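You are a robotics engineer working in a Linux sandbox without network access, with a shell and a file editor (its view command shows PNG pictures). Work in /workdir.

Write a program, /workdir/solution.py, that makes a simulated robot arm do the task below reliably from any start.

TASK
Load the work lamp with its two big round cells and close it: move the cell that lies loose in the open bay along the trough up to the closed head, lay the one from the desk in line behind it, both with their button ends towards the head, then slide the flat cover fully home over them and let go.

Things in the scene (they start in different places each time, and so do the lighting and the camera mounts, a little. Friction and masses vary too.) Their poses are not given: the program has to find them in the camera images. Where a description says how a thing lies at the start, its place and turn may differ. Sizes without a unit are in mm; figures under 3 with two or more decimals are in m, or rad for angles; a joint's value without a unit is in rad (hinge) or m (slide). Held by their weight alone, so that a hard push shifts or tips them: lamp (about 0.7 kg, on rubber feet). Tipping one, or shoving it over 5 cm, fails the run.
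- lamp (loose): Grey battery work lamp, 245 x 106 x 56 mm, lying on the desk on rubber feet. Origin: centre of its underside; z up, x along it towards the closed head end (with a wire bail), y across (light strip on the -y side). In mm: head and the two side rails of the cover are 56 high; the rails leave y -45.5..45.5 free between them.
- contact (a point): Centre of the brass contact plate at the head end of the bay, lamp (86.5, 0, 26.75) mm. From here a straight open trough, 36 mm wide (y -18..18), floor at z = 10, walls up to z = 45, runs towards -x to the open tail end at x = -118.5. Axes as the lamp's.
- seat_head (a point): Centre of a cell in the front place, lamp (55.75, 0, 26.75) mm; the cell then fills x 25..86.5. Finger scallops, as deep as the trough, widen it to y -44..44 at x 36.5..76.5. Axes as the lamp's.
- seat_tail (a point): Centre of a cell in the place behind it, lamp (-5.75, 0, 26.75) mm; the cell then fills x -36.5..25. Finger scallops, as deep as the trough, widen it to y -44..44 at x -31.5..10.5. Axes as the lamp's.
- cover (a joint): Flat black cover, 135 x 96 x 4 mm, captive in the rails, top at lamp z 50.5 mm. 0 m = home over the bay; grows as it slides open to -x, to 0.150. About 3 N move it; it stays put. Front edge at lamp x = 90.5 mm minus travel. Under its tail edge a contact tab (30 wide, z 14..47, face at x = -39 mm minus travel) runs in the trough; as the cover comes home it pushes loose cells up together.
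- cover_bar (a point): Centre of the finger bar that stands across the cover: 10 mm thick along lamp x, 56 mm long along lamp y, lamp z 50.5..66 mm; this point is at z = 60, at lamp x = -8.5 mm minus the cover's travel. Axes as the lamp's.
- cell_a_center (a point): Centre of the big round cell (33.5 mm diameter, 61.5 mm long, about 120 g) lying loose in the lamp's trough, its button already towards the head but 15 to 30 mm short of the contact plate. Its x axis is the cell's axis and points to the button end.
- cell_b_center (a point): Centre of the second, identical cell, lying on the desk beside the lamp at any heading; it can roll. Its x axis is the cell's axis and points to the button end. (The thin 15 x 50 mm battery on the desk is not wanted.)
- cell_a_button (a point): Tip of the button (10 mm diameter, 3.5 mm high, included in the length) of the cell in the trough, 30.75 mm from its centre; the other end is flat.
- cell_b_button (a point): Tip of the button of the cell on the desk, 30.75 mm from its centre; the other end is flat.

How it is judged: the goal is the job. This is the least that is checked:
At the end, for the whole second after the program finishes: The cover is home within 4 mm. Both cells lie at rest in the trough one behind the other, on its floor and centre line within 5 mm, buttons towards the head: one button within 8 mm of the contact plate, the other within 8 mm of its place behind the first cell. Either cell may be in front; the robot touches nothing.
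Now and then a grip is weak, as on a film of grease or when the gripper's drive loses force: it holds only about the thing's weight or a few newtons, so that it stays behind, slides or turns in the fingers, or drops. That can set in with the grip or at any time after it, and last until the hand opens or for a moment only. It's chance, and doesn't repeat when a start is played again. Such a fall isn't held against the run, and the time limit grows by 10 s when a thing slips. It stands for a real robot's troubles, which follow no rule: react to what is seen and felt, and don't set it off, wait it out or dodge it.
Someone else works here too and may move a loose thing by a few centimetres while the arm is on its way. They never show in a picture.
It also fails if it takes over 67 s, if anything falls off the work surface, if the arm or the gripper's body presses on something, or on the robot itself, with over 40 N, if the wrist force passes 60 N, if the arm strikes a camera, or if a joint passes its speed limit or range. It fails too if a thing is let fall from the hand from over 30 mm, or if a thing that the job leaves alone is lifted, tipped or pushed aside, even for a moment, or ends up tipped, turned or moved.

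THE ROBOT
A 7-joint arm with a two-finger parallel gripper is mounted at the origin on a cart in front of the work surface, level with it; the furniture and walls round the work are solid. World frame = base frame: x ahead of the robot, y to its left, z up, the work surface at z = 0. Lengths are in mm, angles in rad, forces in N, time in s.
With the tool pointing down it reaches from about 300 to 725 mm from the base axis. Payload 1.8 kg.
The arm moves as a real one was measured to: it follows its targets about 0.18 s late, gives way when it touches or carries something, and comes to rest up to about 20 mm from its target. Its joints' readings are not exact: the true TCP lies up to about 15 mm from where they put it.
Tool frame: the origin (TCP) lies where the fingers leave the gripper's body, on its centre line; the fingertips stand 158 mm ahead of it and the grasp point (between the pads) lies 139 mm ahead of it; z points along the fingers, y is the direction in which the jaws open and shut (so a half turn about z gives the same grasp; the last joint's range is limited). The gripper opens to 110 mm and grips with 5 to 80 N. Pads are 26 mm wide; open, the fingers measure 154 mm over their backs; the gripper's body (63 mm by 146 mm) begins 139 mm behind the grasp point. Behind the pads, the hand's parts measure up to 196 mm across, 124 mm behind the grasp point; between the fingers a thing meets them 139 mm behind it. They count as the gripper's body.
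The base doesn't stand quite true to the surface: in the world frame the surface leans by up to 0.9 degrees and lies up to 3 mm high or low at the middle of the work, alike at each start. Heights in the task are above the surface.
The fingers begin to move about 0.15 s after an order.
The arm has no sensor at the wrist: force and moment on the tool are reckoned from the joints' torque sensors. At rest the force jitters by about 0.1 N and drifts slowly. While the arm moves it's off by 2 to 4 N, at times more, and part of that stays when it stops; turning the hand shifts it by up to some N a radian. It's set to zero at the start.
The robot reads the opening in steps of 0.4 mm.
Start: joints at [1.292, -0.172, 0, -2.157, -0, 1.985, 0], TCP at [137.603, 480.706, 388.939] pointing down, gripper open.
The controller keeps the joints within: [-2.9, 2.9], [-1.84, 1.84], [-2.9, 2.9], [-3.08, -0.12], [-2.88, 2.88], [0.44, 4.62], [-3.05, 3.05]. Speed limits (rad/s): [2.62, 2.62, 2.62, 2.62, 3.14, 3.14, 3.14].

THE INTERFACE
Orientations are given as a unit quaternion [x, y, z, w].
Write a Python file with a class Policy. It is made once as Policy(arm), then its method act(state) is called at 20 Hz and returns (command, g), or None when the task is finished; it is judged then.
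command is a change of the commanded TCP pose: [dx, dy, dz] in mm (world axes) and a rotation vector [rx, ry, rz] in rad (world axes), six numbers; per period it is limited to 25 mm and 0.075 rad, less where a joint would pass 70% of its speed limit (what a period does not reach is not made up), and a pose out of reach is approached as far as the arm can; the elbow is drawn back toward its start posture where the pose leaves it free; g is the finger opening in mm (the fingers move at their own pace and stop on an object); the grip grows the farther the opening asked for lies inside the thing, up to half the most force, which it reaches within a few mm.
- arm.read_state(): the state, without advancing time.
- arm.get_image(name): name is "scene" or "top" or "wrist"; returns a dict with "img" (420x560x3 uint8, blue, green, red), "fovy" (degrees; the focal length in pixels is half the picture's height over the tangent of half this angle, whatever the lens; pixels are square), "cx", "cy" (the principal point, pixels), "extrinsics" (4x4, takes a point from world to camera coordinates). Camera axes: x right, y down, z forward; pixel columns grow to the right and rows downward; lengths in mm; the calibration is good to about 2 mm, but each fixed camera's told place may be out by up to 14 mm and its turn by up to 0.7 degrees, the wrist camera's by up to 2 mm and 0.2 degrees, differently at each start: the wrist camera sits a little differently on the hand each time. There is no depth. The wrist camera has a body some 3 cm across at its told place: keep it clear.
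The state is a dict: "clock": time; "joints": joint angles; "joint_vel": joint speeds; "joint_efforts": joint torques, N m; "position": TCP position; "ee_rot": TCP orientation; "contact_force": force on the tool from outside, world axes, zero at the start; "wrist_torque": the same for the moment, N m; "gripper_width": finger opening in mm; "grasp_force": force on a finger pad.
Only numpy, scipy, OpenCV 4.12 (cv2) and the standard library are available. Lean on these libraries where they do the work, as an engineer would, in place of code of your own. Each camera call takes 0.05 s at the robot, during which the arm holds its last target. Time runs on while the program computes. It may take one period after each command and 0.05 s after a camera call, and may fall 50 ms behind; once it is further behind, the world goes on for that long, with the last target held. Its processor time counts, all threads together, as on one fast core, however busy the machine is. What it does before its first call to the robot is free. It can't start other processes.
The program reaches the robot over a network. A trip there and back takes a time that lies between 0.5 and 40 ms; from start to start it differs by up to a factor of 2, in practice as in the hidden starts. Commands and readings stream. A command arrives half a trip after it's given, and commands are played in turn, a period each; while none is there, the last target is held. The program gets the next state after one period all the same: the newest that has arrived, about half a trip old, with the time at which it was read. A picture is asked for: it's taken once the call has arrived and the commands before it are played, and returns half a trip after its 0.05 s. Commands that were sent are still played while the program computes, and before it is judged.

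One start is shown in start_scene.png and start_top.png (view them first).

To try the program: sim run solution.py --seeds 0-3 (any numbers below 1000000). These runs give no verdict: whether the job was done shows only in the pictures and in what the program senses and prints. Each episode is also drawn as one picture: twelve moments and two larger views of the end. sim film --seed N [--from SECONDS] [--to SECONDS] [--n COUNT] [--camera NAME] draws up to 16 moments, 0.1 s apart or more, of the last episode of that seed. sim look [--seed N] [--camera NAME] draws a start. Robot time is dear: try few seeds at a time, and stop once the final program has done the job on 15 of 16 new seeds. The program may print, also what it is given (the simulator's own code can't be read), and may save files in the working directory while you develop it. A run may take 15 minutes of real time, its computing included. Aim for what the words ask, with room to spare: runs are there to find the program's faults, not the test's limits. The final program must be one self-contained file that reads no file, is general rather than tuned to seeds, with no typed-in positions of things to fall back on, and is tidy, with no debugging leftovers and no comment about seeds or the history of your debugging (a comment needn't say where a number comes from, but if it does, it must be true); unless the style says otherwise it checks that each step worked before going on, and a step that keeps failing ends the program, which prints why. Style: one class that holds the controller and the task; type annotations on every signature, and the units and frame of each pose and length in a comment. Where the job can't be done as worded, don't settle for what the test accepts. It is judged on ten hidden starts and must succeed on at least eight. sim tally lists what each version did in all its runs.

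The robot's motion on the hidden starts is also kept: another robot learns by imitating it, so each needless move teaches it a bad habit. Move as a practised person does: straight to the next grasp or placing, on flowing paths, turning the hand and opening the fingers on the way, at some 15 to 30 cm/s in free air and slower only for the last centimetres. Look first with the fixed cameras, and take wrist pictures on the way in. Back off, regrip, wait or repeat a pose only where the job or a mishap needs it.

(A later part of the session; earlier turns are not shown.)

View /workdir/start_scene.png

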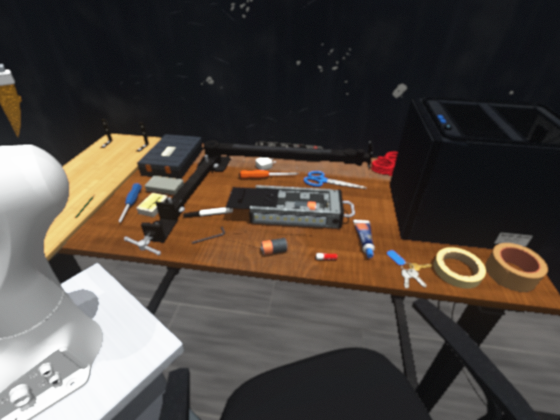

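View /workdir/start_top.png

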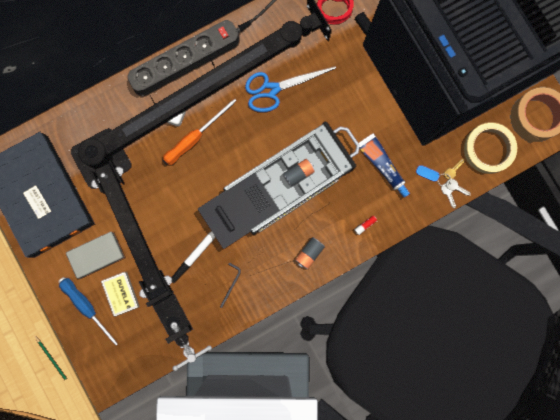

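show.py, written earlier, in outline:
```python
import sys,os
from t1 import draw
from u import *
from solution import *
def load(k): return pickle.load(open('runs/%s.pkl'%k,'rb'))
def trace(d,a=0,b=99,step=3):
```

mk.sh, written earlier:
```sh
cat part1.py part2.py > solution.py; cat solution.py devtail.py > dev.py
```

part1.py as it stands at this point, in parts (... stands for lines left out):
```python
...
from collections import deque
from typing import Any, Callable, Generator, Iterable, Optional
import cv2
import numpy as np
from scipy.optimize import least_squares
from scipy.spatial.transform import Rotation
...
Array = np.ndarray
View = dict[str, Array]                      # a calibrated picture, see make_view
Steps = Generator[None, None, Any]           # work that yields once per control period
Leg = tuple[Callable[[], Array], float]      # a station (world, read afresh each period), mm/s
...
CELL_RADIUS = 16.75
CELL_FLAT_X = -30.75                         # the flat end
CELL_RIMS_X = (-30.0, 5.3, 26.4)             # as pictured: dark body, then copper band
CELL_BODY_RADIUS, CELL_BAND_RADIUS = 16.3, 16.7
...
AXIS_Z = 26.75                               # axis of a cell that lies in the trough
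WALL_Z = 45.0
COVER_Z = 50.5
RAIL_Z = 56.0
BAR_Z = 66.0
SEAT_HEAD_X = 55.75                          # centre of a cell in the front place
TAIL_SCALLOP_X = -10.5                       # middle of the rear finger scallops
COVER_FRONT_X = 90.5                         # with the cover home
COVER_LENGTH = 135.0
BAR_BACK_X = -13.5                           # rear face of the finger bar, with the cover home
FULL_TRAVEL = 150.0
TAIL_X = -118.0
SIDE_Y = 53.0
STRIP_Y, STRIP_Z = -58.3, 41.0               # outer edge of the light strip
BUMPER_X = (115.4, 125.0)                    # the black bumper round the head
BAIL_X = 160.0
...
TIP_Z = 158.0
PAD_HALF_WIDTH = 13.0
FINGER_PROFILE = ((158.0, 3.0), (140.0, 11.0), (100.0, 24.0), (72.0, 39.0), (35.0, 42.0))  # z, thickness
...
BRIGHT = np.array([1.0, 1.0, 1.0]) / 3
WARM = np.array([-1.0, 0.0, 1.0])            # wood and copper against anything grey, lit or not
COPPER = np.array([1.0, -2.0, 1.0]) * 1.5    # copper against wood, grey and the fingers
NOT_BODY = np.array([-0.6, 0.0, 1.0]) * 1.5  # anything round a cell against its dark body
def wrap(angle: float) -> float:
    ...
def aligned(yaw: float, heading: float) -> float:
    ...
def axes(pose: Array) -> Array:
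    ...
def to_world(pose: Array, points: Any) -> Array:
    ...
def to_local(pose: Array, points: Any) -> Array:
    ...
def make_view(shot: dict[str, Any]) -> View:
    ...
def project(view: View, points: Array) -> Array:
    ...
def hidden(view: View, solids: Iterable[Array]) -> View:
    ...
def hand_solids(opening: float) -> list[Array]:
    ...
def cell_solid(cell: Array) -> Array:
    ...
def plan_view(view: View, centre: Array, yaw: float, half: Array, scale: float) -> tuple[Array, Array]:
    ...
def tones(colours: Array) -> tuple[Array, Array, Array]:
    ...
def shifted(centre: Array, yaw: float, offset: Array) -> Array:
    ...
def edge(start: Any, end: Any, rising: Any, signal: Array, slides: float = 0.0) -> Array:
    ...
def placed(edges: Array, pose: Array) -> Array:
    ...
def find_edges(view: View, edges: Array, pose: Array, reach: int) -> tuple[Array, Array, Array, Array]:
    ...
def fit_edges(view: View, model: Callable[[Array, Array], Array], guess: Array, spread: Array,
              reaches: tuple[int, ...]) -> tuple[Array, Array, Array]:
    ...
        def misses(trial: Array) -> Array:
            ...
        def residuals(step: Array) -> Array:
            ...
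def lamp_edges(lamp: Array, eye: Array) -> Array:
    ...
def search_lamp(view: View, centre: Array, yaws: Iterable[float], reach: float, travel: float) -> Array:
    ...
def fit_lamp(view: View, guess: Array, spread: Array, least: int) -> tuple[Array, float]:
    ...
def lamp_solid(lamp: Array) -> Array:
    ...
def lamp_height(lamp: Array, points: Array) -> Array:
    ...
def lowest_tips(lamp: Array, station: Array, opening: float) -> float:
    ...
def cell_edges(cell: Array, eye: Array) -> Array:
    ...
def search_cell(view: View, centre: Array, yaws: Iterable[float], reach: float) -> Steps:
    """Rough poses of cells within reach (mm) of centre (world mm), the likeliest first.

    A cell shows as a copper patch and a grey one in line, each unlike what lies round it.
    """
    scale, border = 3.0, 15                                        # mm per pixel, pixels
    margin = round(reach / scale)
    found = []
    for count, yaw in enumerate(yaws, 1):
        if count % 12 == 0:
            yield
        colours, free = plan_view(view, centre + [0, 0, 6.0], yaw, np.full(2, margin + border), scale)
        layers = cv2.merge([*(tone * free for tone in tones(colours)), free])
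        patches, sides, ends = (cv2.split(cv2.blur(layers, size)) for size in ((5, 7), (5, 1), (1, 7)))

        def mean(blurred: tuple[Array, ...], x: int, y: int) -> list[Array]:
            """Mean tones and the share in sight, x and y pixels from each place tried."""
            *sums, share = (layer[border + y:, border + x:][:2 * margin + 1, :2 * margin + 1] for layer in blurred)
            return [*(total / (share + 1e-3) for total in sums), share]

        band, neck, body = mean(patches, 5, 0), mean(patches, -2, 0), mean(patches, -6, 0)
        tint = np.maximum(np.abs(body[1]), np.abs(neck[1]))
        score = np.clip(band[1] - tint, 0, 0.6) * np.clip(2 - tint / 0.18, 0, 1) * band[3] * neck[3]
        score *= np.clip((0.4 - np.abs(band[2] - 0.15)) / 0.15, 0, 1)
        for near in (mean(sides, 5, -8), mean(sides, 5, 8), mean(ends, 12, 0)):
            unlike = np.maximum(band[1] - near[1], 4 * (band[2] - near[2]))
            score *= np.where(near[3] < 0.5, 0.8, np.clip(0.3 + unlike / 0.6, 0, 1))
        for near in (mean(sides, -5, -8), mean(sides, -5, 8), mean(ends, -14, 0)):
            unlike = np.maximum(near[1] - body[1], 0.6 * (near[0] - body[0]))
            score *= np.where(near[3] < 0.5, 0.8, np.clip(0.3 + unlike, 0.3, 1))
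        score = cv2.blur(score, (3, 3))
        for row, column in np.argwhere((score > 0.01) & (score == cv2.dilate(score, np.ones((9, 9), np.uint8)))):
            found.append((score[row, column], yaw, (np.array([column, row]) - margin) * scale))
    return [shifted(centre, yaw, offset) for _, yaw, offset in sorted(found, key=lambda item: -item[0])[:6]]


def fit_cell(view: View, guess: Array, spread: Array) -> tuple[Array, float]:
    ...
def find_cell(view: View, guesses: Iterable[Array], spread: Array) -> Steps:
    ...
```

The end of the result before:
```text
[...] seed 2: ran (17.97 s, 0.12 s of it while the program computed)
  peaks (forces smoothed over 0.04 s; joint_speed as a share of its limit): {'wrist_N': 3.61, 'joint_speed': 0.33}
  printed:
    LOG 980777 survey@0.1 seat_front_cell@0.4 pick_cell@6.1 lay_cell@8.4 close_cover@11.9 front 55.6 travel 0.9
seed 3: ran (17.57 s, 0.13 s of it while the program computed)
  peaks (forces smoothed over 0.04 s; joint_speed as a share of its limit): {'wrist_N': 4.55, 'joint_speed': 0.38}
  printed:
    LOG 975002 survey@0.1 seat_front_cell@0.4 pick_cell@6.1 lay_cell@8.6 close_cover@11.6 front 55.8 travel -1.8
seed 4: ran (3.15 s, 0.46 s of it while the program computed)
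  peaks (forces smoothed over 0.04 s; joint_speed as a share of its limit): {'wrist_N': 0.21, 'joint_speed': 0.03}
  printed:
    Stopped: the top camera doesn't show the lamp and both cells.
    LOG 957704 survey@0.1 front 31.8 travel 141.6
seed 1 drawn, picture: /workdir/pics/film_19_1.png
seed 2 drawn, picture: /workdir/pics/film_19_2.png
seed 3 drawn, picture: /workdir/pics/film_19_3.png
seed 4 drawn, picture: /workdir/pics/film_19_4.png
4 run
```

```bash
cd /workdir; python3 show.py 957704 f; cp m.png z.png; python3 show.py 985232 tf 5 25
```

View /workdir/m.png

View /workdir/pics/film_19_2.png

```text
 0.07  L[597.5 -78.3  -0.3 141.5][-75.9  -0.   -0. ] 1.00 C[31.9 -0.4 26.9][ 0. -0.] 0.78 C[31.9 -0.4 26.9][ 0. -0.] 0.78 c0.00 c0.33 c0.14 c0.14 c0.16 c0.14 c0.16
 0.50  L[597.5 -78.4  -0.3 141.5][-75.9  -0.   -0. ] 0.98 C[31.9 -0.4 26.9][ 0. -0.] 0.78 C[31.9 -0.4 26.9][ 0. -0.] 0.78 c0.00 c0.35 c0.12 c0.14 c0.18 c0.14 c0.16
 0.93  L[597.5 -78.4  -0.3 141.5][-75.9  -0.   -0. ] 0.98 C[31.8 -0.4 26.9][ 0. -0.] 0.76 C[31.8 -0.4 26.9][ 0. -0.] 0.76 c0.00 c0.14 c0.37 c0.18 c0.16 c0.16 c0.16
 1.38  L[597.5 -78.4  -0.3 141.6][-75.9  -0.   -0. ] 0.98 C[31.8 -0.4 26.9][ 0. -0.] 0.78 C[31.8 -0.4 26.9][ 0. -0.] 0.78 c0.00 c0.37 c0.12 c0.22 c0.18 c0.20 c0.14
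cpu [0.042, 0.043, 0.046, 0.052, 0.151, 0.163, 0.167, 0.168]
 5.03 seat_front_cell/push       [-1.3  1.  26.2]   -0.0 e [ 0.  -1.   0.6] tr [-1.8  1.3  2.2] F [-8.7 -3.1  1.1] w 0.4 0
 5.18 seat_front_cell/push       [ 4.8  0.9 26.1]   -0.0 e [-0.3 -0.9  0.6] tr [-1.8  1.1  2.3] F [-10.3  -2.6   1.8] w 0.4 0
 5.33 seat_front_cell/push       [ 9.7  0.6 26.1]   -0.0 e [-0.3 -0.6  0.6] tr [-1.9  1.   2.5] F [-10.8  -2.2   1. ] w 0.4 0
 5.48 seat_front_cell/push       [13.2  0.3 26. ]   -0.0 e [ 1.1 -0.3  0.7] tr [-1.8  0.9  2.6] F [-10.7  -3.6   1.4] w 0.4 1
 5.72 seat_front_cell/see_desk_cell [13.6  0.8 26.3]    0.0 e [ 4.2 -0.6  0.7] tr [-1.   0.8  2.8] F [-11.4  -4.2   1.7] w 0.4 1
 5.87 seat_front_cell/see_desk_cell [13.6  0.8 26.3]    0.1 e [ 4.1 -0.7  0.9] tr [-0.2  0.7  2.9] F [-11.1  -4.4   1.7] w 0.4 1
 6.02 pick_cell/reach_cell       [13.6  2.  30.2]    0.3 e [-0.7 -1.9  2.2] tr [-0.1  0.5  3.2] F [-10.   -4.1  -1.6] w 0.4 0
 6.17 pick_cell/reach_cell       [12.8  2.1 45.3]    0.1 e [-4.7 -2.2  3. ] tr [-0.4  0.3  3.4] F [-9.1 -4.4 -0.8] w 0.4 0
 6.32 pick_cell/reach_cell       [ 7.3 -4.4 65.6]   -3.0 e [-3.9 -2.6  1.2] tr [-0.6  0.2  3.5] F [-9.4 -1.1  0.4] w 0.4 0
 6.47 pick_cell/reach_cell       [ -9.  -28.2  79.2]  -12.4 e [-3.1 -2.7 -2.2] tr [-0.7  0.1  3.4] F [-8.  -1.3 -0.3] w 1.9 0
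 6.62 pick_cell/reach_cell       [-29.  -59.4  81.4]  -24.1 e [-1.6  0.1 -3.4] tr [-0.7  0.1  3.3] F [-10.3  -0.7   0.6] w 45.4 0
 6.77 pick_cell/reach_cell       [-47.6 -89.8  79.7]  -35.9 e [-1.5  2.1 -1.7] tr [-0.8  0.1  3.3] F [-10.1  -0.1   1. ] w 51.8 0
 6.92 pick_cell/reach_cell       [ -65.9 -118.8   77.8]  -47.3 e [-1.5  3.  -0. ] tr [-0.9  0.4  3.2] F [-10.7   0.9   0.5] w 52.2 0
 7.15 pick_cell/reach_cell       [ -82.  -139.4   62.7]  -55.4 e [1.8 4.6 3.2] tr [-0.8  0.9  3.4] F [-11.5   0.2   0.3] w 52.2 0
 7.38 pick_cell/reach_cell       [ -81.8 -137.1   48.3]  -55.2 e [ 1.   1.3 -2.9] tr [-0.5  1.4  3.6] F [-10.    0.3   0.8] w 52.2 0
 7.53 pick_cell/reach_cell       [ -81.4 -136.2   45.8]  -55.1 e [ 0.6  0.4 -3. ] tr [-0.3  1.6  2.9] F [-12.1   0.    0.8] w 52.2 0
 7.68 pick_cell/reach_cell       [ -80.2 -136.6   44.3]  -55.0 e [-0.6  0.8 -2.2] tr [-0.4  1.7  2.2] F [-10.7   1.2   1. ] w 52.2 0
 7.92 pick_cell/reach_cell       [ -79.7 -137.9   40.2]  -55.1 e [-1.1  2.1  2. ] tr [-0.7  2.2  2.5] F [-10.1   1.1   0.8] w 52.2 0
 8.07 pick_cell/reach_cell       [ -80.4 -137.2   40. ]  -54.9 e [-0.4  1.4  2.2] tr [-0.8  2.6  3.1] F [-10.    1.3   1.8] w 52.2 0
 8.30 pick_cell/reach_cell       [ -80.4 -135.7   41.6]  -54.8 e [-0.5 -0.1  0.5] tr [-0.9  2.7  3.4] F [-10.3   1.    1.6] w 52.2 0
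 8.45 pick_cell/reach_cell       [ -79.7 -135.7   42.6]  -54.9 e [-1.1 -0.1 -0.5] tr [-1.1  2.6  3.3] F [-10.7   1.    0.7] w 52.2 0
 8.60 seek_cell/wait             [ -79.9 -136.2   42.5]  -55.0 e [-0.9  0.4 -0.4] tr [-1.4  2.7  3.2] F [-11.    0.8   1.2] w 52.2 0
 8.75 seek_cell/wait             [ -80.2 -136.2   42.5]  -55.0 e [-0.6  0.4 -0.1] tr [-1.5  2.8  3.2] F [-11.3   0.6   0.6] w 52.2 0
 8.90 seek_cell/wait             [ -80.  -135.2   48.5]  -55.0 e [-0.8 -0.6  1.5] tr [-1.6  2.7  3.2] F [-11.2   0.1  -0.1] w 52.2 0
 9.05 seek_cell/wait             [ -81.2 -134.9   65.9]  -55.0 e [ 0.4 -0.8  2.3] tr [-1.6  2.6  3.5] F [-10.4   2.4  -0.3] w 52.2 0
 9.20 seek_cell/wait             [ -81.  -133.8   86.4]  -55.0 e [ 0.3 -1.8  0.6] tr [-1.5  2.4  3.7] F [-10.6   1.9   1.7] w 52.2 0
 9.35 seek_cell/wait             [ -80.4 -133.6   98.2]  -55.1 e [-0.3 -2.  -1.1] tr [-1.6  1.9  3.6] F [-12.3   1.9   1.1] w 66.2 0
 9.50 seek_cell/photograph       [ -80.3 -134.6   99.6]  -55.1 e [-0.4 -1.  -1.6] tr [-1.6  1.5  3.2] F [-11.1   1.3  -0.6] w 88.8 0
 9.73 seek_cell/see_desk_cell    [ -81.3 -135.1  100. ]  -55.1 e [-0.6 -0.8 -1.6] tr [-1.8  1.3  2.8] F [-11.4   1.8   0.3] w 90.0 0
 9.88 seek_cell/see_stray_cell   [ -81.5 -135.2   99.4]  -55.1 e [-0.4 -0.6 -1.1] tr [-1.9  1.2  2.5] F [-11.6   0.9  -0. ] w 90.0 0
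10.03 seek_cell/wait             [ -81.9 -135.4   98.6]  -55.1 e [ 0.  -0.5 -0.2] tr [-1.9  1.1  2.4] F [-11.2   0.7  -0.4] w 90.0 0
10.18 seek_cell/wait             [ -81.9 -135.5   98.5]  -55.1 e [ 0.  -0.4 -0.1] tr [-1.9  1.   2.4] F [-10.8   1.2  -0. ] w 90.0 0
10.33 seek_cell/wait             [ -81.7 -135.8  100.5]  -55.1 e [-0.2 -0.1  1.6] tr [-1.9  0.9  2.5] F [-10.8   1.   -1.6] w 90.0 0
10.48 seek_cell/wait             [ -82.4 -136.4  114.6]  -55.1 e [0.5 0.6 3.3] tr [-1.9  1.   2.8] F [-11.2   3.1   1.1] w 90.0 0
10.63 seek_cell/wait             [ -81.9 -135.4  135.8]  -55.1 e [-0.  -0.3  1.6] tr [-1.9  1.   3.1] F [-10.7   1.3  -0.6] w 90.0 0
10.78 seek_cell/wait             [ -81.6 -134.9  157.3]  -55.1 e [-0.2 -0.8 -0.4] tr [-1.9  0.9  3.1] F [-9.9  2.4  0.9] w 90.0 0
10.93 seek_cell/wait             [ -81.9 -135.1  176.7]  -55.1 e [-0.  -0.5 -0.5] tr [-1.9  0.8  3. ] F [-10.5   1.2  -1. ] w 90.0 0
11.17 seek_cell/see_desk_cell    [ -84.  -135.7  190.4]  -55.1 e [ 0.1 -0.3 -0.1] tr [-1.9  0.7  3. ] F [-10.5   1.9  -0.6] w 90.0 0
11.40 pick_cell/reach_cell       [ -84.7 -137.1  191.8]  -55.1 e [ 0.4 -0.1  0.1] tr [-1.8  0.6  3. ] F [-10.1   1.5  -1. ] w 90.0 0
11.55 pick_cell/reach_cell       [ -84.6 -137.1  191.8]  -55.1 e [ 0.3 -0.1  0.1] tr [-1.8  0.6  3. ] F [-10.1   1.7  -1. ] w 90.0 0
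11.70 pick_cell/reach_cell       [ -82.4 -138.4  186.8]  -55.4 e [ 1.2  1.  -0.7] tr [-1.7  0.7  3. ] F [-11.6   0.5   1.3] w 60.9 0
11.93 pick_cell/reach_cell       [ -66.3 -138.   139.2]  -56.5 e [ 0.3 -0.3 -3.4] tr [-1.7  0.7  2.9] F [-9.9  1.3  0.7] w 52.2 0
12.08 pick_cell/reach_cell       [ -62.  -141.1  107.7]  -56.7 e [ 0.1  2.6 10.6] tr [-1.7  0.8  3.2] F [-10.9   1.1   0.8] w 52.2 0
12.23 pick_cell/reach_cell       [ -55.8 -140.    84.4]  -56.6 e [ 1.1  1.3 -1.4] tr [-1.6  0.9  3.4] F [-12.4   1.3   1. ] w 52.2 0
12.47 pick_cell/reach_cell       [ -53.9 -140.8   57.7]  -56.4 e [ 1.9  1.3 -0.6] tr [-1.4  1.1  3. ] F [-11.4   1.6   1.9] w 52.2 0
12.62 pick_cell/reach_cell       [ -53.4 -140.6   46.6]  -56.5 e [ 1.3  1.1 -0.6] tr [-1.1  1.3  3. ] F [-12.1   2.1   1.9] w 52.2 0
12.85 pick_cell/reach_cell       [ -53.  -140.2   27.9]  -56.5 e [-0.3  1.1 -0.9] tr [-1.   1.5  2.9] F [-10.8   2.6   0.1] w 52.2 0
13.00 pick_cell/reach_cell       [ -53.9 -140.7   17.2]  -56.5 e [0.3 1.8 4.1] tr [-1.   1.8  3.4] F [-9.   0.9  0.5] w 52.2 0
13.15 pick_cell/reach_cell       [ -54.1 -139.5   11.7]  -56.5 e [0.1 0.7 0.2] tr [-1.   2.1  3.7] F [-10.2   0.7   0.8] w 52.2 0
13.30 pick_cell/reach_cell       [ -54.7 -138.3    9.5]  -56.4 e [ 0.2 -0.3 -1.8] tr [-0.9  2.   3.4] F [-11.1   1.6   1. ] w 52.2 0
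13.45 pick_cell/wait             [ -55.1 -138.5    8.9]  -56.4 e [ 0.1  0.  -1.4] tr [-0.9  2.   3. ] F [-10.8   1.8   1.8] w 52.2 0
13.60 pick_cell/wait             [ -54.9 -139.     8. ]  -56.5 e [-0.   0.5 -0.6] tr [-0.9  2.1  2.8] F [-10.4   2.    1.4] w 52.2 0
13.75 lay_cell/close_in          [ -55.2 -139.4    7.2]  -56.5 e [0.2 1.  0.2] tr [-0.9  2.3  2.8] F [-11.3   2.1   1.4] w 30.6 40
13.90 lay_cell/close_in          [ -55.2 -139.4    7.2]  -56.5 e [0.2 1.  0.2] tr [-0.8  2.5  2.9] F [-11.    2.1   1.2] w 30.6 40
14.05 lay_cell/close_in          [ -54.7 -138.5    9.2]  -56.5 e [-0.3  0.   1.9] tr [-0.9  2.6  3. ] F [-10.7   2.1  -1.5] w 30.6 40
14.20 lay_cell/close_in          [ -55.3 -136.6   22. ]  -55.0 e [ 0.7 -0.7  5. ] tr [-0.8  2.5  3.2] F [-11.2   2.4  -2. ] w 30.6 40
14.35 lay_cell/close_in          [ -53.  -130.    42.4]  -46.7 e [ 0.6 -1.   4.2] tr [-0.8  2.5  3.4] F [-10.8   0.1  -1.3] w 30.6 40
14.50 lay_cell/close_in          [ -48.7 -120.1   64. ]  -35.2 e [-0.8 -1.8  1.9] tr [-0.8  2.4  3.5] F [-11.7  -1.6  -1.3] w 30.6 40
14.65 lay_cell/close_in          [ -41.5 -100.2   77.9]  -24.5 e [-1.  -0.  -0.8] tr [-0.8  2.4  3.5] F [-11.3  -3.4   0.1] w 30.6 40
14.80 lay_cell/close_in          [-30.3 -64.5  81.7]  -15.2 e [-0.3  1.1 -3.5] tr [-0.9  2.5  3.4] F [-9.8 -2.4 -0.5] w 30.6 40
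14.95 lay_cell/close_in          [-18.4 -24.6  80.1]   -6.3 e [-0.1 -0.8 -2.4] tr [-0.9  2.4  3.2] F [-8.4 -1.9 -0.6] w 30.6 40
15.18 lay_cell/close_in          [-10.1   2.5  57.3]    0.2 e [ 1.8 -0.4  3.6] tr [-0.7  2.2  3.4] F [-8.6 -1.9 -1.9] w 30.6 40
15.33 lay_cell/close_in          [-9.9  1.8 49.5]    0.4 e [1.7 0.5 4.5] tr [-0.2  2.5  4.8] F [-8.9 -3.1 -3.6] w 30.6 40
15.57 lay_cell/close_in          [-5.6  0.8 53.6]    0.1 e [-2.8 -2.4  0.3] tr [-0.5  2.   5.1] F [-8.5 -3.1 -2.3] w 30.6 40
15.72 lay_cell/close_in          [-6.6 -1.4 53.5]    0.1 e [-1.9 -0.5  0.6] tr [-1.1  1.8  5.2] F [-9.  -3.7 -2.2] w 30.6 40
15.87 lay_cell/lower             [-7.6 -2.5 52.8]    0.1 e [-1.   0.7  1.1] tr [-1.3  1.9  5.5] F [-9.7 -4.3 -2.4] w 30.6 40
16.10 lay_cell/lower             [-7.5 -2.4 52.6]    0.1 e [-1.   1.   0.5] tr [-1.6  2.1  5.7] F [-9.6 -4.4 -1.8] w 30.6 40
16.25 lay_cell/lower             [-7.8 -2.2 51.6]    0.1 e [-0.8  0.9 -0.9] tr [-1.7  2.2  5.6] F [-10.   -4.7  -0.6] w 30.6 40
16.40 lay_cell/lower             [-7.8 -0.7 42. ]    0.2 e [-0.9 -0.7 -3. ] tr [-1.9  2.2  5.2] F [-8.6 -4.7 -0.7] w 30.6 40
16.55 lay_cell/lower             [-9.  -1.2 27.9]    0.1 e [ 0.3 -0.2 -1.4] tr [-1.9  2.1  4.7] F [-9.5 -3.1 -0.5] w 30.6 40
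16.70 lay_cell/lower             [-9.4 -1.8 17.8]    0.1 e [0.6 0.4 0.7] tr [-1.8  2.2  4.8] F [-9.4 -4.5 -0.4] w 30.6 40
16.85 lay_cell/wait              [-9.7 -2.7 14.2]    0.1 e [1.  1.4 1.7] tr [-1.5  2.4  5.1] F [-9.3 -3.4 -0.7] w 30.6 40
17.00 lay_cell/wait              [-8.7 -1.9 15. ]    0.0 e [-0.   0.6  0.8] tr [-1.4  2.6  5.4] F [-9.3 -4.8  0.3] w 38.9 0
17.15 lay_cell/wait              [-6.9 -0.3 16.8]    0.0 e [-1.9 -1.1 -1. ] tr [-1.7  2.5  5.3] F [-10.1  -3.6   0.8] w 42.7 0
17.30 lay_cell/photograph        [-5.9  1.1 20.2]    0.0 e [-2.8 -2.4 -0.7] tr [-2.   2.3  5.2] F [-8.7 -3.7 -0.9] w 43.1 0
17.53 close_cover/close_in       [-6.   0.7 43.7]   -0.3 e [-2.1 -2.5 -3.8] tr [-2.3  2.   5.1] F [-8.8 -2.9 -0.3] w 43.1 0
17.68 close_cover/close_in       [-7.9 -0.3 57.8]   -0.2 e [-1.3 -1.6 -2.5] tr [-2.4  1.8  4.7] F [-8.1 -3.5 -2.4] w 43.1 0
17.83 close_cover/close_in       [-22.6   0.9  74.4]    0.1 e [-3.3 -2.6  0.2] tr [-2.5  1.8  4.7] F [-7.4 -1.6  1.1] w 43.1 0
17.98 close_cover/close_in       [-57.    3.2  89.9]   -0.0 e [-4.  -4.6 -0.3] tr [-2.7  1.6  4.7] F [-9.1 -4.7  0.4] w 43.1 0
18.13 close_cover/close_in       [-101.6    1.9   95.6]   -0.1 e [ 1.  -2.8 -2.6] tr [-2.7  1.4  4.6] F [-7.7 -2.4  0. ] w 43.1 0
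18.28 close_cover/close_in       [-143.3    0.9   96.6]   -0.0 e [ 2.3 -1.4 -3.4] tr [-2.5  1.3  4.4] F [-9.3 -2.1  1. ] w 43.1 0
18.52 close_cover/lower          [-177.2   -2.4   82. ]   -0.0 e [ 2.3  0.9 -0.3] tr [-2.2  1.3  4.1] F [-10.9  -2.6  -0. ] w 43.1 0
18.67 close_cover/lower          [-177.2   -4.2   73.9]   -0.2 e [0.9 2.7 1.1] tr [-1.8  1.8  4.5] F [-7.4 -2.2  0.3] w 34.0 0
18.82 close_cover/lower          [-176.4   -2.3   69.5]   -0.2 e [ 0.6  1.7 -1.8] tr [-1.7  2.3  4.3] F [-8.2 -3.1  0.1] w 30.2 0
18.97 close_cover/lower          [-175.9   -0.    62.7]   -0.2 e [ 0.4  0.  -3. ] tr [-1.6  2.4  3.6] F [-6.8 -3.7  0.5] w 29.9 0
19.12 close_cover/push           [-175.9    0.4   56.9]   -0.1 e [ 0.4 -0.4 -1.2] tr [-1.5  2.3  3.2] F [-7.7 -3.8  0.1] w 29.9 0
19.27 close_cover/push           [-175.9    0.    54.5]   -0.1 e [ 0.4 -0.   1. ] tr [-1.4  2.3  3.2] F [-7.7 -3.5  0.5] w 29.9 0
19.42 close_cover/push           [-174.6   -0.3   54.5]   -0.2 e [0.7 0.3 1. ] tr [-1.3  2.3  3.5] F [-8.  -3.1 -0.3] w 29.9 0
19.57 close_cover/push           [-166.3    1.2   56.2]   -0.3 e [ 0.3 -1.2 -0.7] tr [-1.3  2.2  3.5] F [-9.7 -3.3 -0. ] w 29.9 1
19.72 close_cover/push           [-151.5    1.    56.1]   -0.1 e [ 1.4 -1.  -0.6] tr [-1.1  2.1  3.4] F [-13.6  -4.8  -1. ] w 29.9 2
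19.87 close_cover/push           [-130.8    0.6   55.8]   -0.1 e [ 0.1 -0.6 -0.3] tr [-1.1  2.   3.3] F [-10.9  -3.9  -1.5] w 29.9 2
20.02 close_cover/push           [-109.5    0.2   55.5]   -0.2 e [-1.7 -0.2 -0. ] tr [-1.2  2.   3.3] F [-12.1  -4.   -0.8] w 29.9 2
20.17 close_cover/push           [-89.9  -0.1  55.3]   -0.2 e [-1.8  0.1  0.2] tr [-1.4  2.   3.3] F [-12.5  -3.7  -0. ] w 29.9 1
20.32 close_cover/push           [-71.1  -0.5  55.1]   -0.2 e [-1.1  0.5  0.4] tr [-1.5  2.   3.4] F [-12.3  -4.   -2.1] w 29.9 1
20.47 close_cover/push           [-52.2  -0.8  54.8]   -0.2 e [-0.6  0.8  0.7] tr [-1.7  2.2  3.5] F [-10.4  -4.   -0.9] w 29.9 1
20.62 close_cover/push           [-37.   -1.1  54.6]   -0.2 e [-1.4  1.1  0.9] tr [-1.9  2.4  3.7] F [-9.8 -5.   0.1] w 29.9 1
20.77 close_cover/push           [-29.5  -1.2  54.6]   -0.1 e [-2.7  1.2  0.9] tr [-2.4  2.6  3.9] F [-11.   -6.6   1.1] w 29.9 1
20.92 close_cover/push           [-25.4  -0.9  54.7]   -0.1 e [-1.8  0.9  0.8] tr [-2.9  2.9  4.1] F [-11.5  -5.8  -1. ] w 29.9 1
21.07 close_cover/push           [-23.8  -0.6  54.8]   -0.1 e [1.1 0.6 0.7] tr [-2.9  3.   4.2] F [-11.8  -5.1   0.1] w 29.9 2
21.22 close_cover/wait           [-23.6  -0.6  54.9]   -0.0 e [2.6 0.6 0.6] tr [-2.4  3.2  4.4] F [-11.1  -4.4  -0.9] w 29.9 2
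21.37 close_cover/wait           [-23.8  -0.5  54.9]   -0.0 e [2.6 0.5 0.8] tr [-1.9  3.3  4.5] F [-10.1  -4.7  -0.4] w 29.9 1
21.52 close_cover/wait           [-24.2   1.5  60.5]    0.1 e [-1.1 -1.5  1.9] tr [-1.9  3.2  4.6] F [-8.4 -2.5 -1.7] w 29.9 0
21.67 close_cover/wait           [-28.2   1.7  82.2]    0.3 e [-2.8 -1.7  2.6] tr [-2.   3.1  4.8] F [-9.  -4.2 -0.4] w 29.9 0
21.82 close_cover/wait           [-32.    1.7 112.9]    0.2 e [-1.5 -1.7  0.7] tr [-2.2  2.9  5. ] F [-9.8 -2.2  0.7] w 44.2 0
21.97 close_cover/photograph     [-33.7   3.  137.3]    0.2 e [-1.6 -3.  -1.8] tr [-2.6  2.3  4.7] F [-9.3 -4.8 -0.4] w 86.2 0
 5.58  L[608.2 -50.8   1.  139.2][-53.   -0.2   0. ] 0.88 C[55.7 -0.4 25.8][-1.  0.] 0.93 c0.07 c0.19 c0.15 c0.36 c0.16 c0.15 c0.26
 6.92  L[609.3 -51.1   2.3 139.2][-53.1  -0.1   0.2] 0.80 c0.05 c0.18 c0.20 c0.22 c0.36 c0.24 c0.49
 7.25  L[608.4 -51.8   1.8 139.2][-54.   -0.    0.2] 0.00 L[594.  -72.5   2.1 139.2][-52.5  -0.1   0.1] 0.10 c0.12 c0.27 c0.17 c0.28 c0.19 c0.14 c0.18
 7.68  L[608.8 -51.5   2.  139.2][-53.6  -0.    0.1] 0.00 L[593.9 -72.7   2.1 139.2][-52.3  -0.1   0.1] 0.10 c0.14 c0.24 c0.15 c0.28 c0.16 c0.24 c0.26
 8.12  L[609.2 -51.1   2.3 139.2][-53.1  -0.    0.1] 0.00 L[593.6 -73.3   1.9 139.2][-52.5  -0.1   0.1] 0.10 c0.14 c0.24 c0.17 c0.29 c0.14 c0.20 c0.19
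 9.50  L[610.1 -51.7   1.8 138.2][-53.1  -0.    0.2] 0.81 c0.24 C[54.4 -0.7 28.7][ 0. -0.] 0.78 c0.00 c0.12 c0.18 c0.27 c0.14 c0.20 c0.29 c0.10 c0.00 c0.18 c0.41 c0.14 C[ -64.5 -120.5   27. ][123.   4.] 0.61 c0.22 c0.16
11.03  L[610.8 -54.8   0.5 140.6][-53.1  -0.3  -0.3] 0.89 C[54.  -1.  29.2][-0. -0.] 0.73 C[54.1 -1.  29.1][-0. -0.] 0.73 c0.00 c0.16 C[ -53.7 -138.4   17.8][-57.   0.] 0.88
11.27  L[612.  -55.   -0.9 142. ][-53.1  -0.4  -0.4] 0.91 C[54.5 -0.3 27.9][ 0. -0.] 0.73 C[54.7 -0.2 27.7][-0. -1.] 0.73 c0.00 C[ -53.6 -138.1   16.4][-57.   0.] 0.82
11.80  L[612.  -54.2  -1.4 142.2][-53.   -0.3  -0.3] 0.86 C[ -53.6 -138.4   17.2][-56.   0.] 0.92
12.23  L[611.8 -51.8  -1.3 142.2][-52.9  -0.2  -0.1] 0.84 C[ -53.9 -138.8   18.2][-56.   0.] 0.98
12.72  L[612.1 -51.6  -1.2 142.2][-52.9  -0.1  -0.1] 0.00 L[580.8 -59.1  -1.8 142.1][-52.   -0.1  -0. ] 0.05 C[ -54.9 -138.5   18.4][-57.   0.] 1.00
15.00  C[-12.1  -3.4  84.1][-2.  1.] 0.92 L[608.5 -51.6   1.4 142.2][-53.1  -0.2  -0.1] 1.00
15.43  C[-8.1  3.9 63.1][0. 1.] 0.88 L[608.7 -51.1   0.9 142.2][-53.   -0.2  -0. ] 0.96
15.92  C[-9.3 -1.1 63.5][0. 1.] 0.88 L[608.6 -51.1   1.1 142.2][-53.1  -0.2  -0. ] 1.00
17.30  L[608.6 -50.5   0.6 142. ][-53.   -0.3  -0.2] 0.88 C[-9.5 -1.1 26.2][-0. -0.] 0.75 C[-9.3 -1.1 26.4][-0. -0.] 0.75
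18.33  L[610.4 -49.5   2.6 141. ][-52.9  -0.5   0.1] 0.72
21.97  L[609.7 -53.1   2.6  -2.2][-53.2  -0.4   0.3] 0.71
cpu [0.033, 0.033, 0.036, 0.038, 0.046, 0.05, 0.067, 0.169]
```

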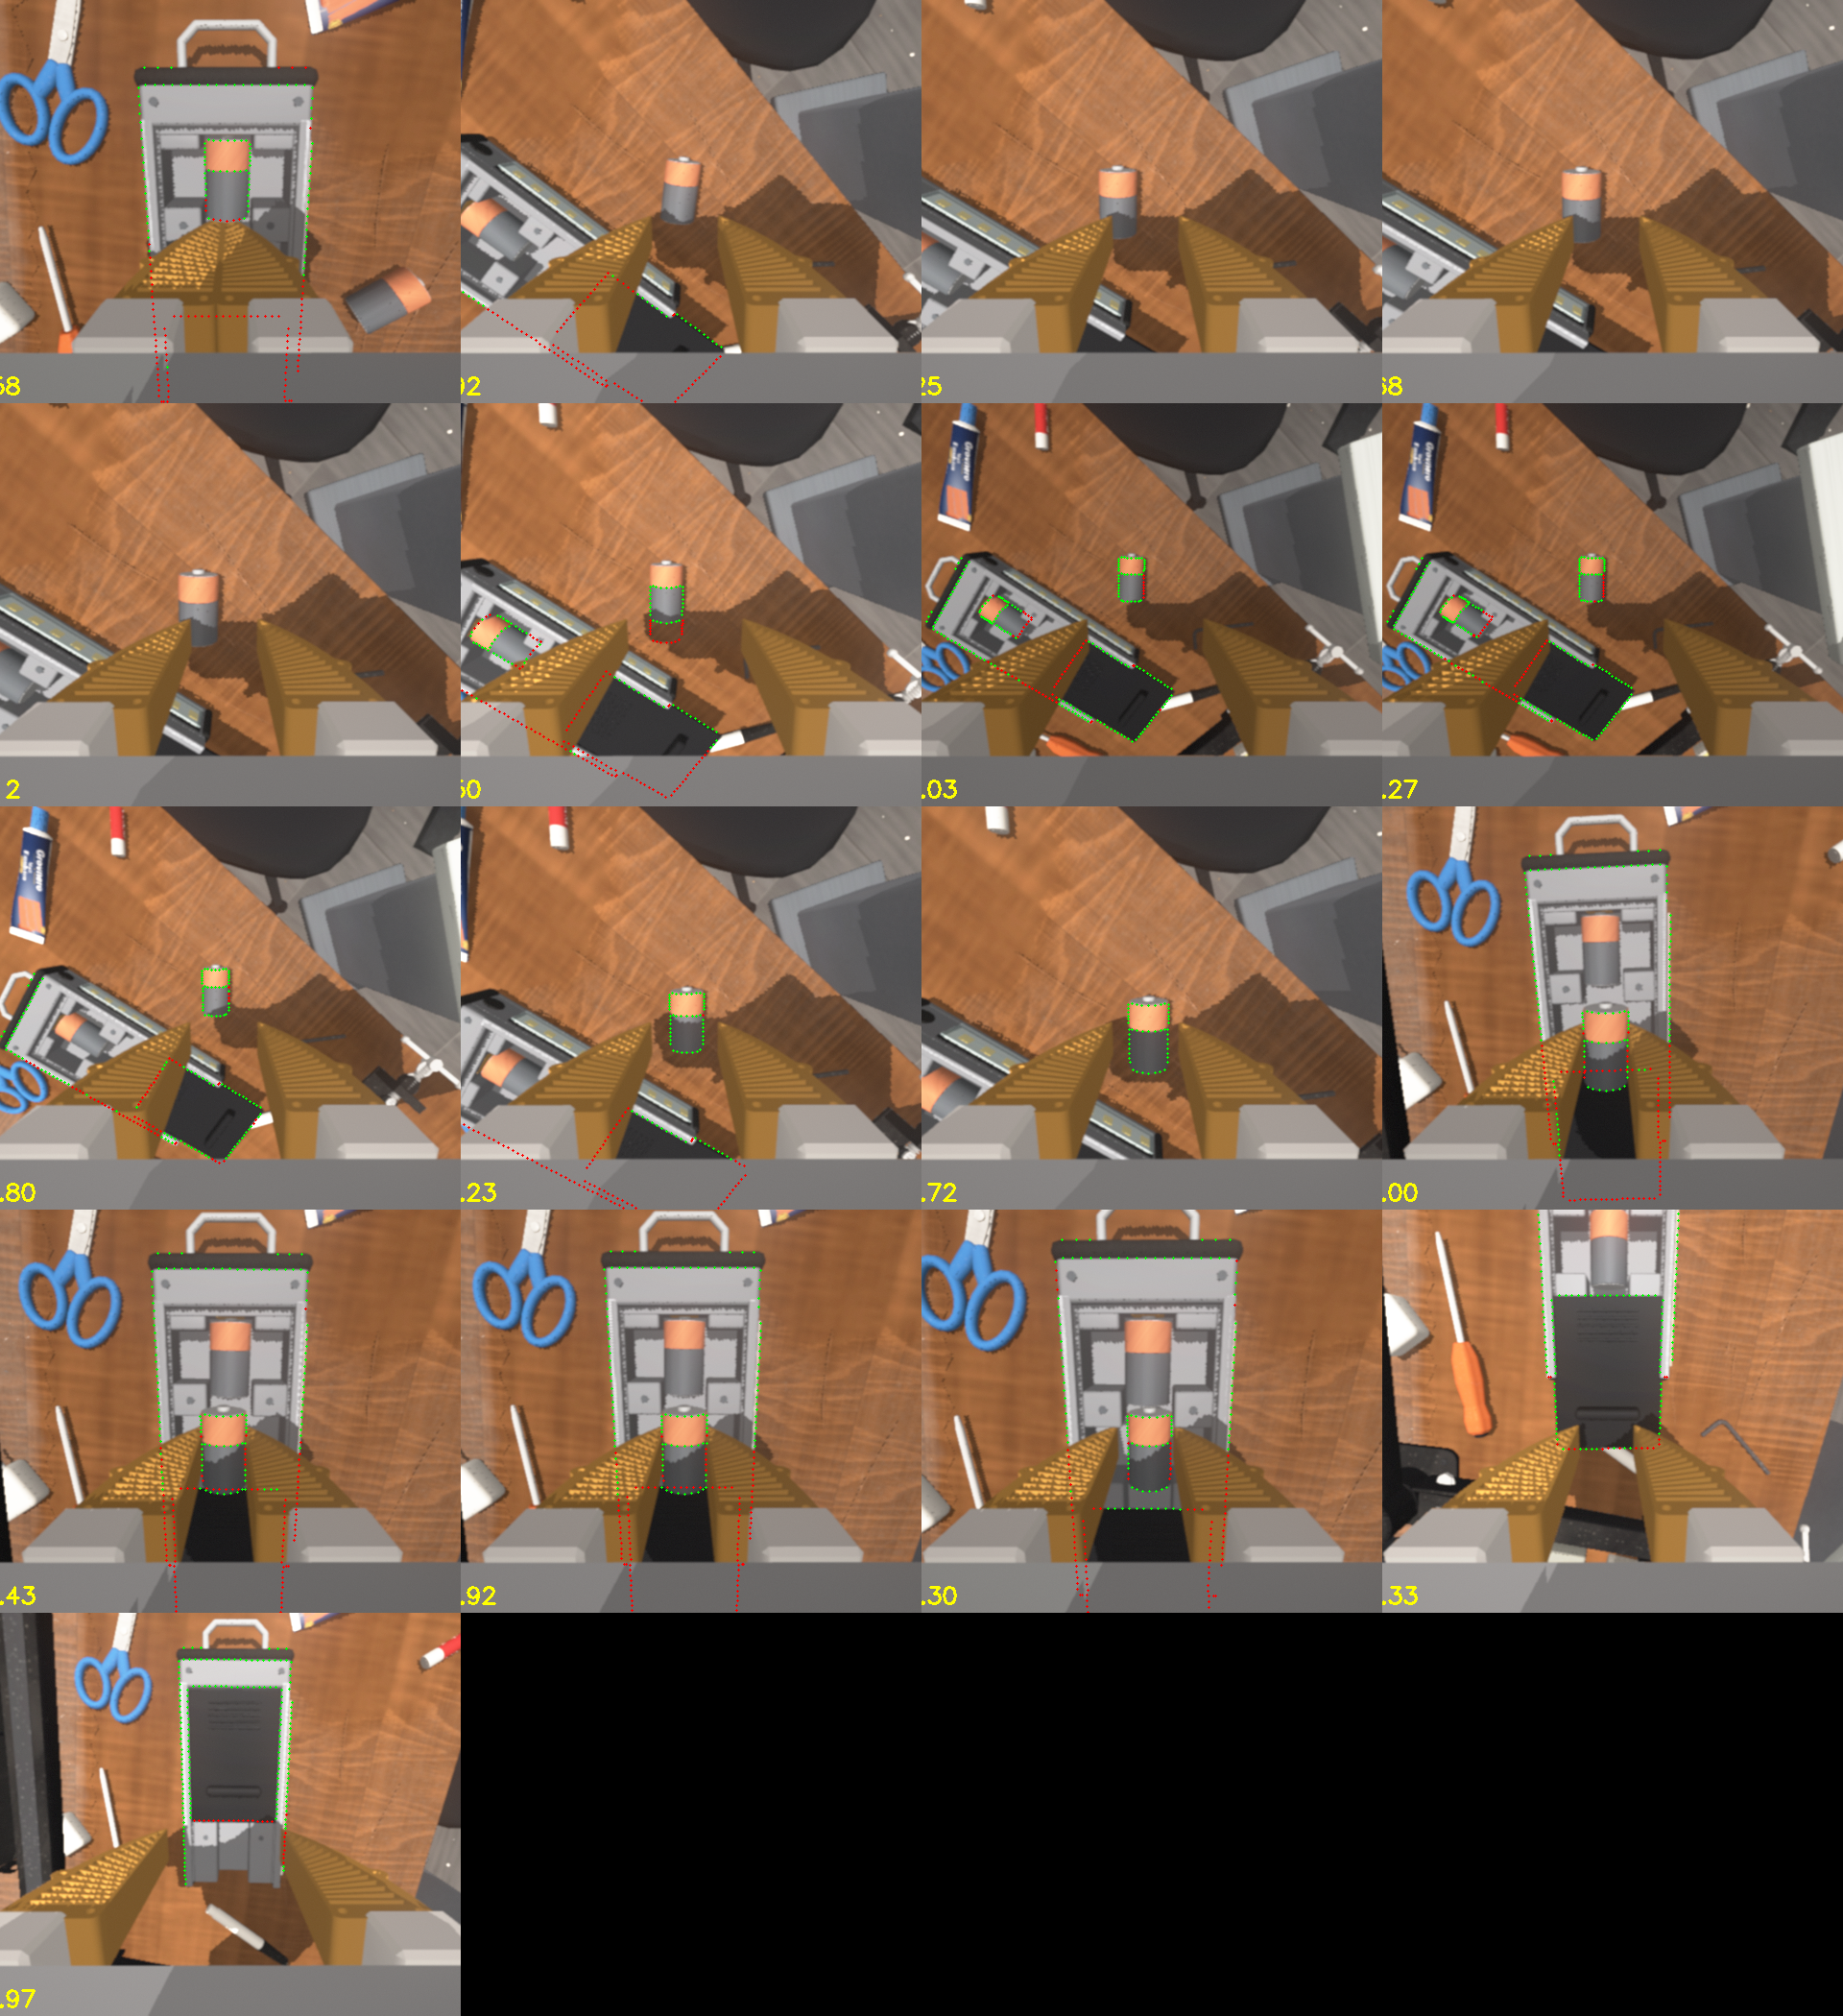

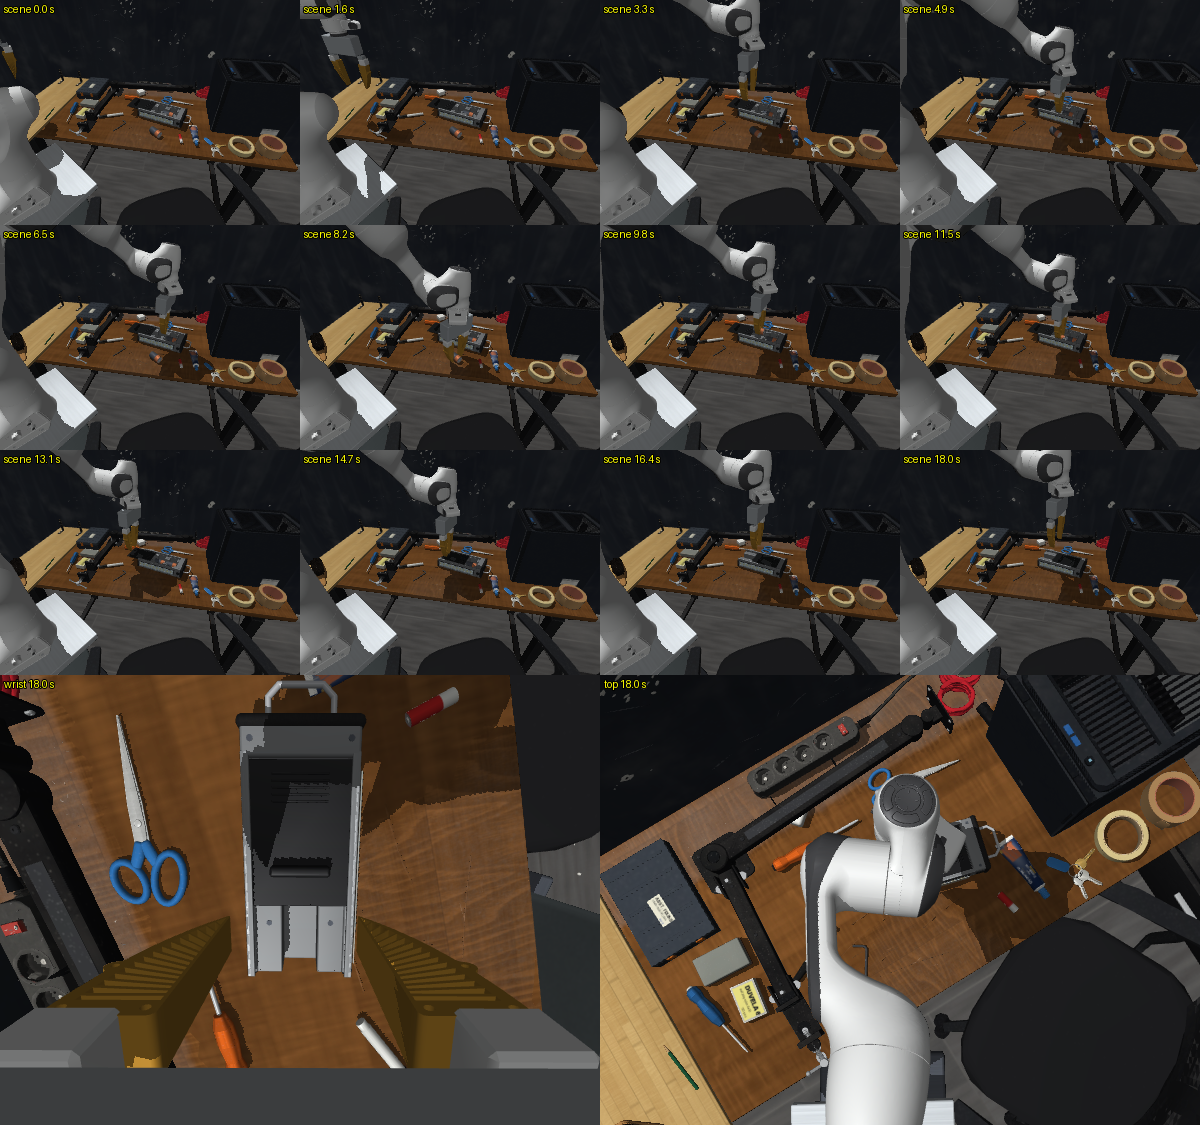

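```bash
cd /workdir; cat > ds.py <<'E'
# dataset: pictures with the desk cell's true pose (found by brute force near the last good estimate)
from show import *
D=[]
def brute(v,c,zs=2):
    best=(0,None)
    for dx in (-6,0,6):
      for dy in (-6,0,6):
        p,q=fit_cell(v,c+[dx,dy,0,0,0,0],np.array([6,6,zs,.3,.01,.01]))
        if q>best[0]:best=(q,p)
    return best
truth=[(58,-137,119),(-1.5,-146,-165),(21,-149,55),(-51,-137,-55),(-41,-150,-24),(0,-133,-22),(24,-145,-22),(66,-140,-22),(-40,-160,-164),(3,-154,-105),(-54,-135,-78),(61,-135,24)]
def rel(L,t): return np.r_[to_world(L,[t[0],t[1],16.75]),L[3]+np.radians(t[2]),0,0]
for d,t in zip(starts(),truth):
    v=make_view(d['top']);L=fit_lamp(v,search_lamp(v,np.array([560.,0,0]),np.arange(4.6,5.6,.1),200,142),np.array([8,8,1,.1,.003,.003,8]),20)[0]
    q,p=brute(v,rel(L,t));print('top %.2f'%q,to_local(L,p[:3]))
    D.append((d['top'],np.packbits(hidden(v,[lamp_solid(L)])['free']),p,'top'))
for f in sorted(glob.glob('runs/*.pkl')):
    d=pickle.load(open(f,'rb'));G=[l for l in d['log'] if l['g'] in (22,26)]
    if not G: continue
    for p in d['pics']:
        if p['name']!='wrist' or p['clock']>G[0]['s']['clock'] or p['clock']<1: continue
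        v=make_view(p['shot']);T=v['camera']@d['mount'];v=hidden(v,[s@T[:3,:3].T+T[:3,3] for s in hand_solids(p['width'])]+[lamp_solid(G[0]['lamp'])])
        q,c=brute(v,G[0]['cell'])
        if q>.65:D.append((p['shot'],np.packbits(v['free']),c,f[5:11]+' %.1f'%p['clock']))
print(len(D));pickle.dump(D,open('ds.pkl','wb'))
E
cat > ev.py <<'E'
from show import *
import time
def run(g):
    try:
        while True: next(g)
    except StopIteration as e: return e.value
rg=np.random.default_rng(0);n=0;ok=0;first=0;T=0
for shot,fr,c,name in pickle.load(open('ds.pkl','rb')):
    v=make_view(shot);v['free']=np.unpackbits(fr).reshape(420,560);res=[]
    for k in range(3):
        t=time.process_time()
        g=run(search_cell(v,c[:3]+[*rg.uniform(-45,45,2),0],ANY_YAW+rg.uniform(0,1),280 if name=='top' else 80))
        T+=(time.process_time()-t)*(name!='top')
        p=run(find_cell(v,g,np.array([6,6,2,.3,.01,.01])))
        good=p is not None and np.linalg.norm(p[:2]-c[:2])<3 and abs(wrap(p[3]-c[3]))<.1
        n+=1;ok+=good;first+=bool(g) and np.linalg.norm(g[0][:2]-c[:2])<6 and abs(wrap(g[0][3]-c[3]))<.22
        if not good: res.append(('none' if p is None else 'WRONG',[(round(np.linalg.norm(x[:2]-c[:2])),round(np.degrees(wrap(x[3]-c[3])))) for x in g[:4]]))
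    if res: print(name,len(res),res[0])
print(ok,first,n,T/(n-36))
E
export OPENBLAS_NUM_THREADS=1; python3 ds.py; python3 ev.py
python3 - <<'E'
s=open('/workdir/part1.py').read()
a=s.index("    scale, border = 3.0, 15");b=s.index("        for row, column in np.argwhere")
s=s[:a]+'''    scale, border = 3.0, 15                                        # mm per pixel, pixels
    margin = round(reach / scale)
    found = []
    for count, yaw in enumerate(yaws, 1):
        if count % 12 == 0:
            yield
        colours, free = plan_view(view, centre + [0, 0, 6.0], yaw, np.full(2, margin + border), scale)
        layers = cv2.merge([*(tone * free for tone in tones(colours)), free])
        patches, sides, ends = (cv2.split(cv2.blur(layers, size)) for size in ((5, 9), (7, 1), (1, 9)))
        for *sums, share in (patches, sides, ends):
            for total in sums:
                total /= share + 1e-3

        def at(blurred: tuple[Array, ...], x: int, y: int) -> list[Array]:
            """Mean brightness, warmth, copperiness and share in sight, x and y pixels from each place tried."""
            return [layer[border + y:, border + x:][:2 * margin + 1, :2 * margin + 1] for layer in blurred]

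        band, neck, body = at(patches, 5, 0), at(patches, -1, 0), at(patches, -7, 0)
        tint = np.maximum(np.abs(body[1]) * (body[3] > 0.3), np.abs(neck[1]))
        score = np.clip(band[1] - tint, 0, 0.6) * np.clip(1.2 - tint / 0.35, 0, 1) * np.sqrt(band[3] * neck[3])
        score *= np.clip((0.4 - np.abs(band[2] - 0.15)) / 0.15, 0, 1)
        for inside, outside in ((at(sides, 5, -4), at(sides, 5, -7)), (at(sides, 5, 4), at(sides, 5, 7)),
                                (at(ends, 7, 0), at(ends, 11, 0))):
            bright, warm, copper = (a - b for a, b in zip(inside[:3], outside))
            unlike = np.maximum(1.5 * warm, 5.0 * copper + np.clip(bright, 0, 0.4))
            score *= np.where(np.minimum(inside[3], outside[3]) < 0.4, 0.65, np.clip(0.3 + 0.7 * unlike, 0.2, 1))
        for inside, outside in ((at(sides, -4, -4), at(sides, -4, -7)), (at(sides, -4, 4), at(sides, -4, 7)),
                                (at(ends, -8, 0), at(ends, -12, 0))):
            unlike = np.maximum(outside[1] - np.abs(inside[1]), 0.5 * (outside[0] - inside[0]))
            score *= np.where(np.minimum(inside[3], outside[3]) < 0.4, 0.65, np.clip(0.3 + unlike, 0.3, 1))
'''+s[b:]
s=s.replace("(score > 0.01)","(score > 0.002)")
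open('/workdir/part1.py','w').write(s)
E
sh mk.sh; python3 ev.py
```

```text
top 0.86 [  56.242 -136.304   16.871]
top 1.00 [  -3.322 -146.543   16.835]
top 0.90 [  19.22  -149.044   16.895]
top 0.82 [ -51.654 -137.387   16.85 ]
top 0.98 [ -42.511 -149.891   16.765]
top 0.94 [  11.136 -132.304   16.802]
top 1.00 [  23.035 -145.024   16.588]
top 0.90 [  65.028 -139.641   16.878]
top 0.94 [ -41.331 -159.623   16.988]
top 1.00 [   1.331 -154.305   16.947]
top 1.00 [ -55.356 -135.299   16.873]
top 0.73 [  59.314 -135.73    16.778]
54
top 2 ('none', [(9, 39), (314, 84), (332, -21), (329, -96)])
975002 3.1 3 ('none', [(10, 25), (10, 40), (13, 10), (9, -50)])
975002 3.5 3 ('WRONG', [(9, 25), (12, 10), (10, 40), (13, -5)])
975002 4.0 1 ('none', [(9, 23), (12, 8), (9, 38), (13, -7)])
975002 5.9 3 ('none', [(16, -5), (8, 25), (9, 10), (9, 40)])
980777 7.0 2 ('none', [(9, 28), (8, 43), (9, 13), (7, -32)])
980777 7.5 1 ('none', [(9, 36), (8, -39), (9, 21), (13, 51)])
985232 2.7 3 ('none', [(12, 31), (7, -29), (9, -44), (11, 46)])
985232 5.6 2 ('none', [(9, 45), (8, 30), (9, 60), (17, 0)])
985232 6.9 3 ('none', [(9, -31), (11, -46), (11, 44), (11, -16)])
985232 7.2 3 ('none', [(8, -39), (10, -24), (11, -9), (9, 36)])
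985232 7.7 3 ('none', [(8, -27), (8, -42), (11, -12), (6, 48)])
985232 8.1 2 ('none', [(8, -35), (12, -20), (10, -50), (7, 40)])
985232 9.5 3 ('none', [(9, -29), (11, -44), (11, -14), (13, 46)])
985232 11.8 3 ('none', [(9, -38), (8, -23), (10, 37), (9, -53)])
985232 12.2 3 ('none', [(10, -43), (9, -28), (10, 32), (11, 47)])
985232 12.7 3 ('none', [(10, -40), (9, -25), (11, 35), (13, 50)])
119 105 162 0.014960811079365071
162 157 162 0.014425578896825473
```

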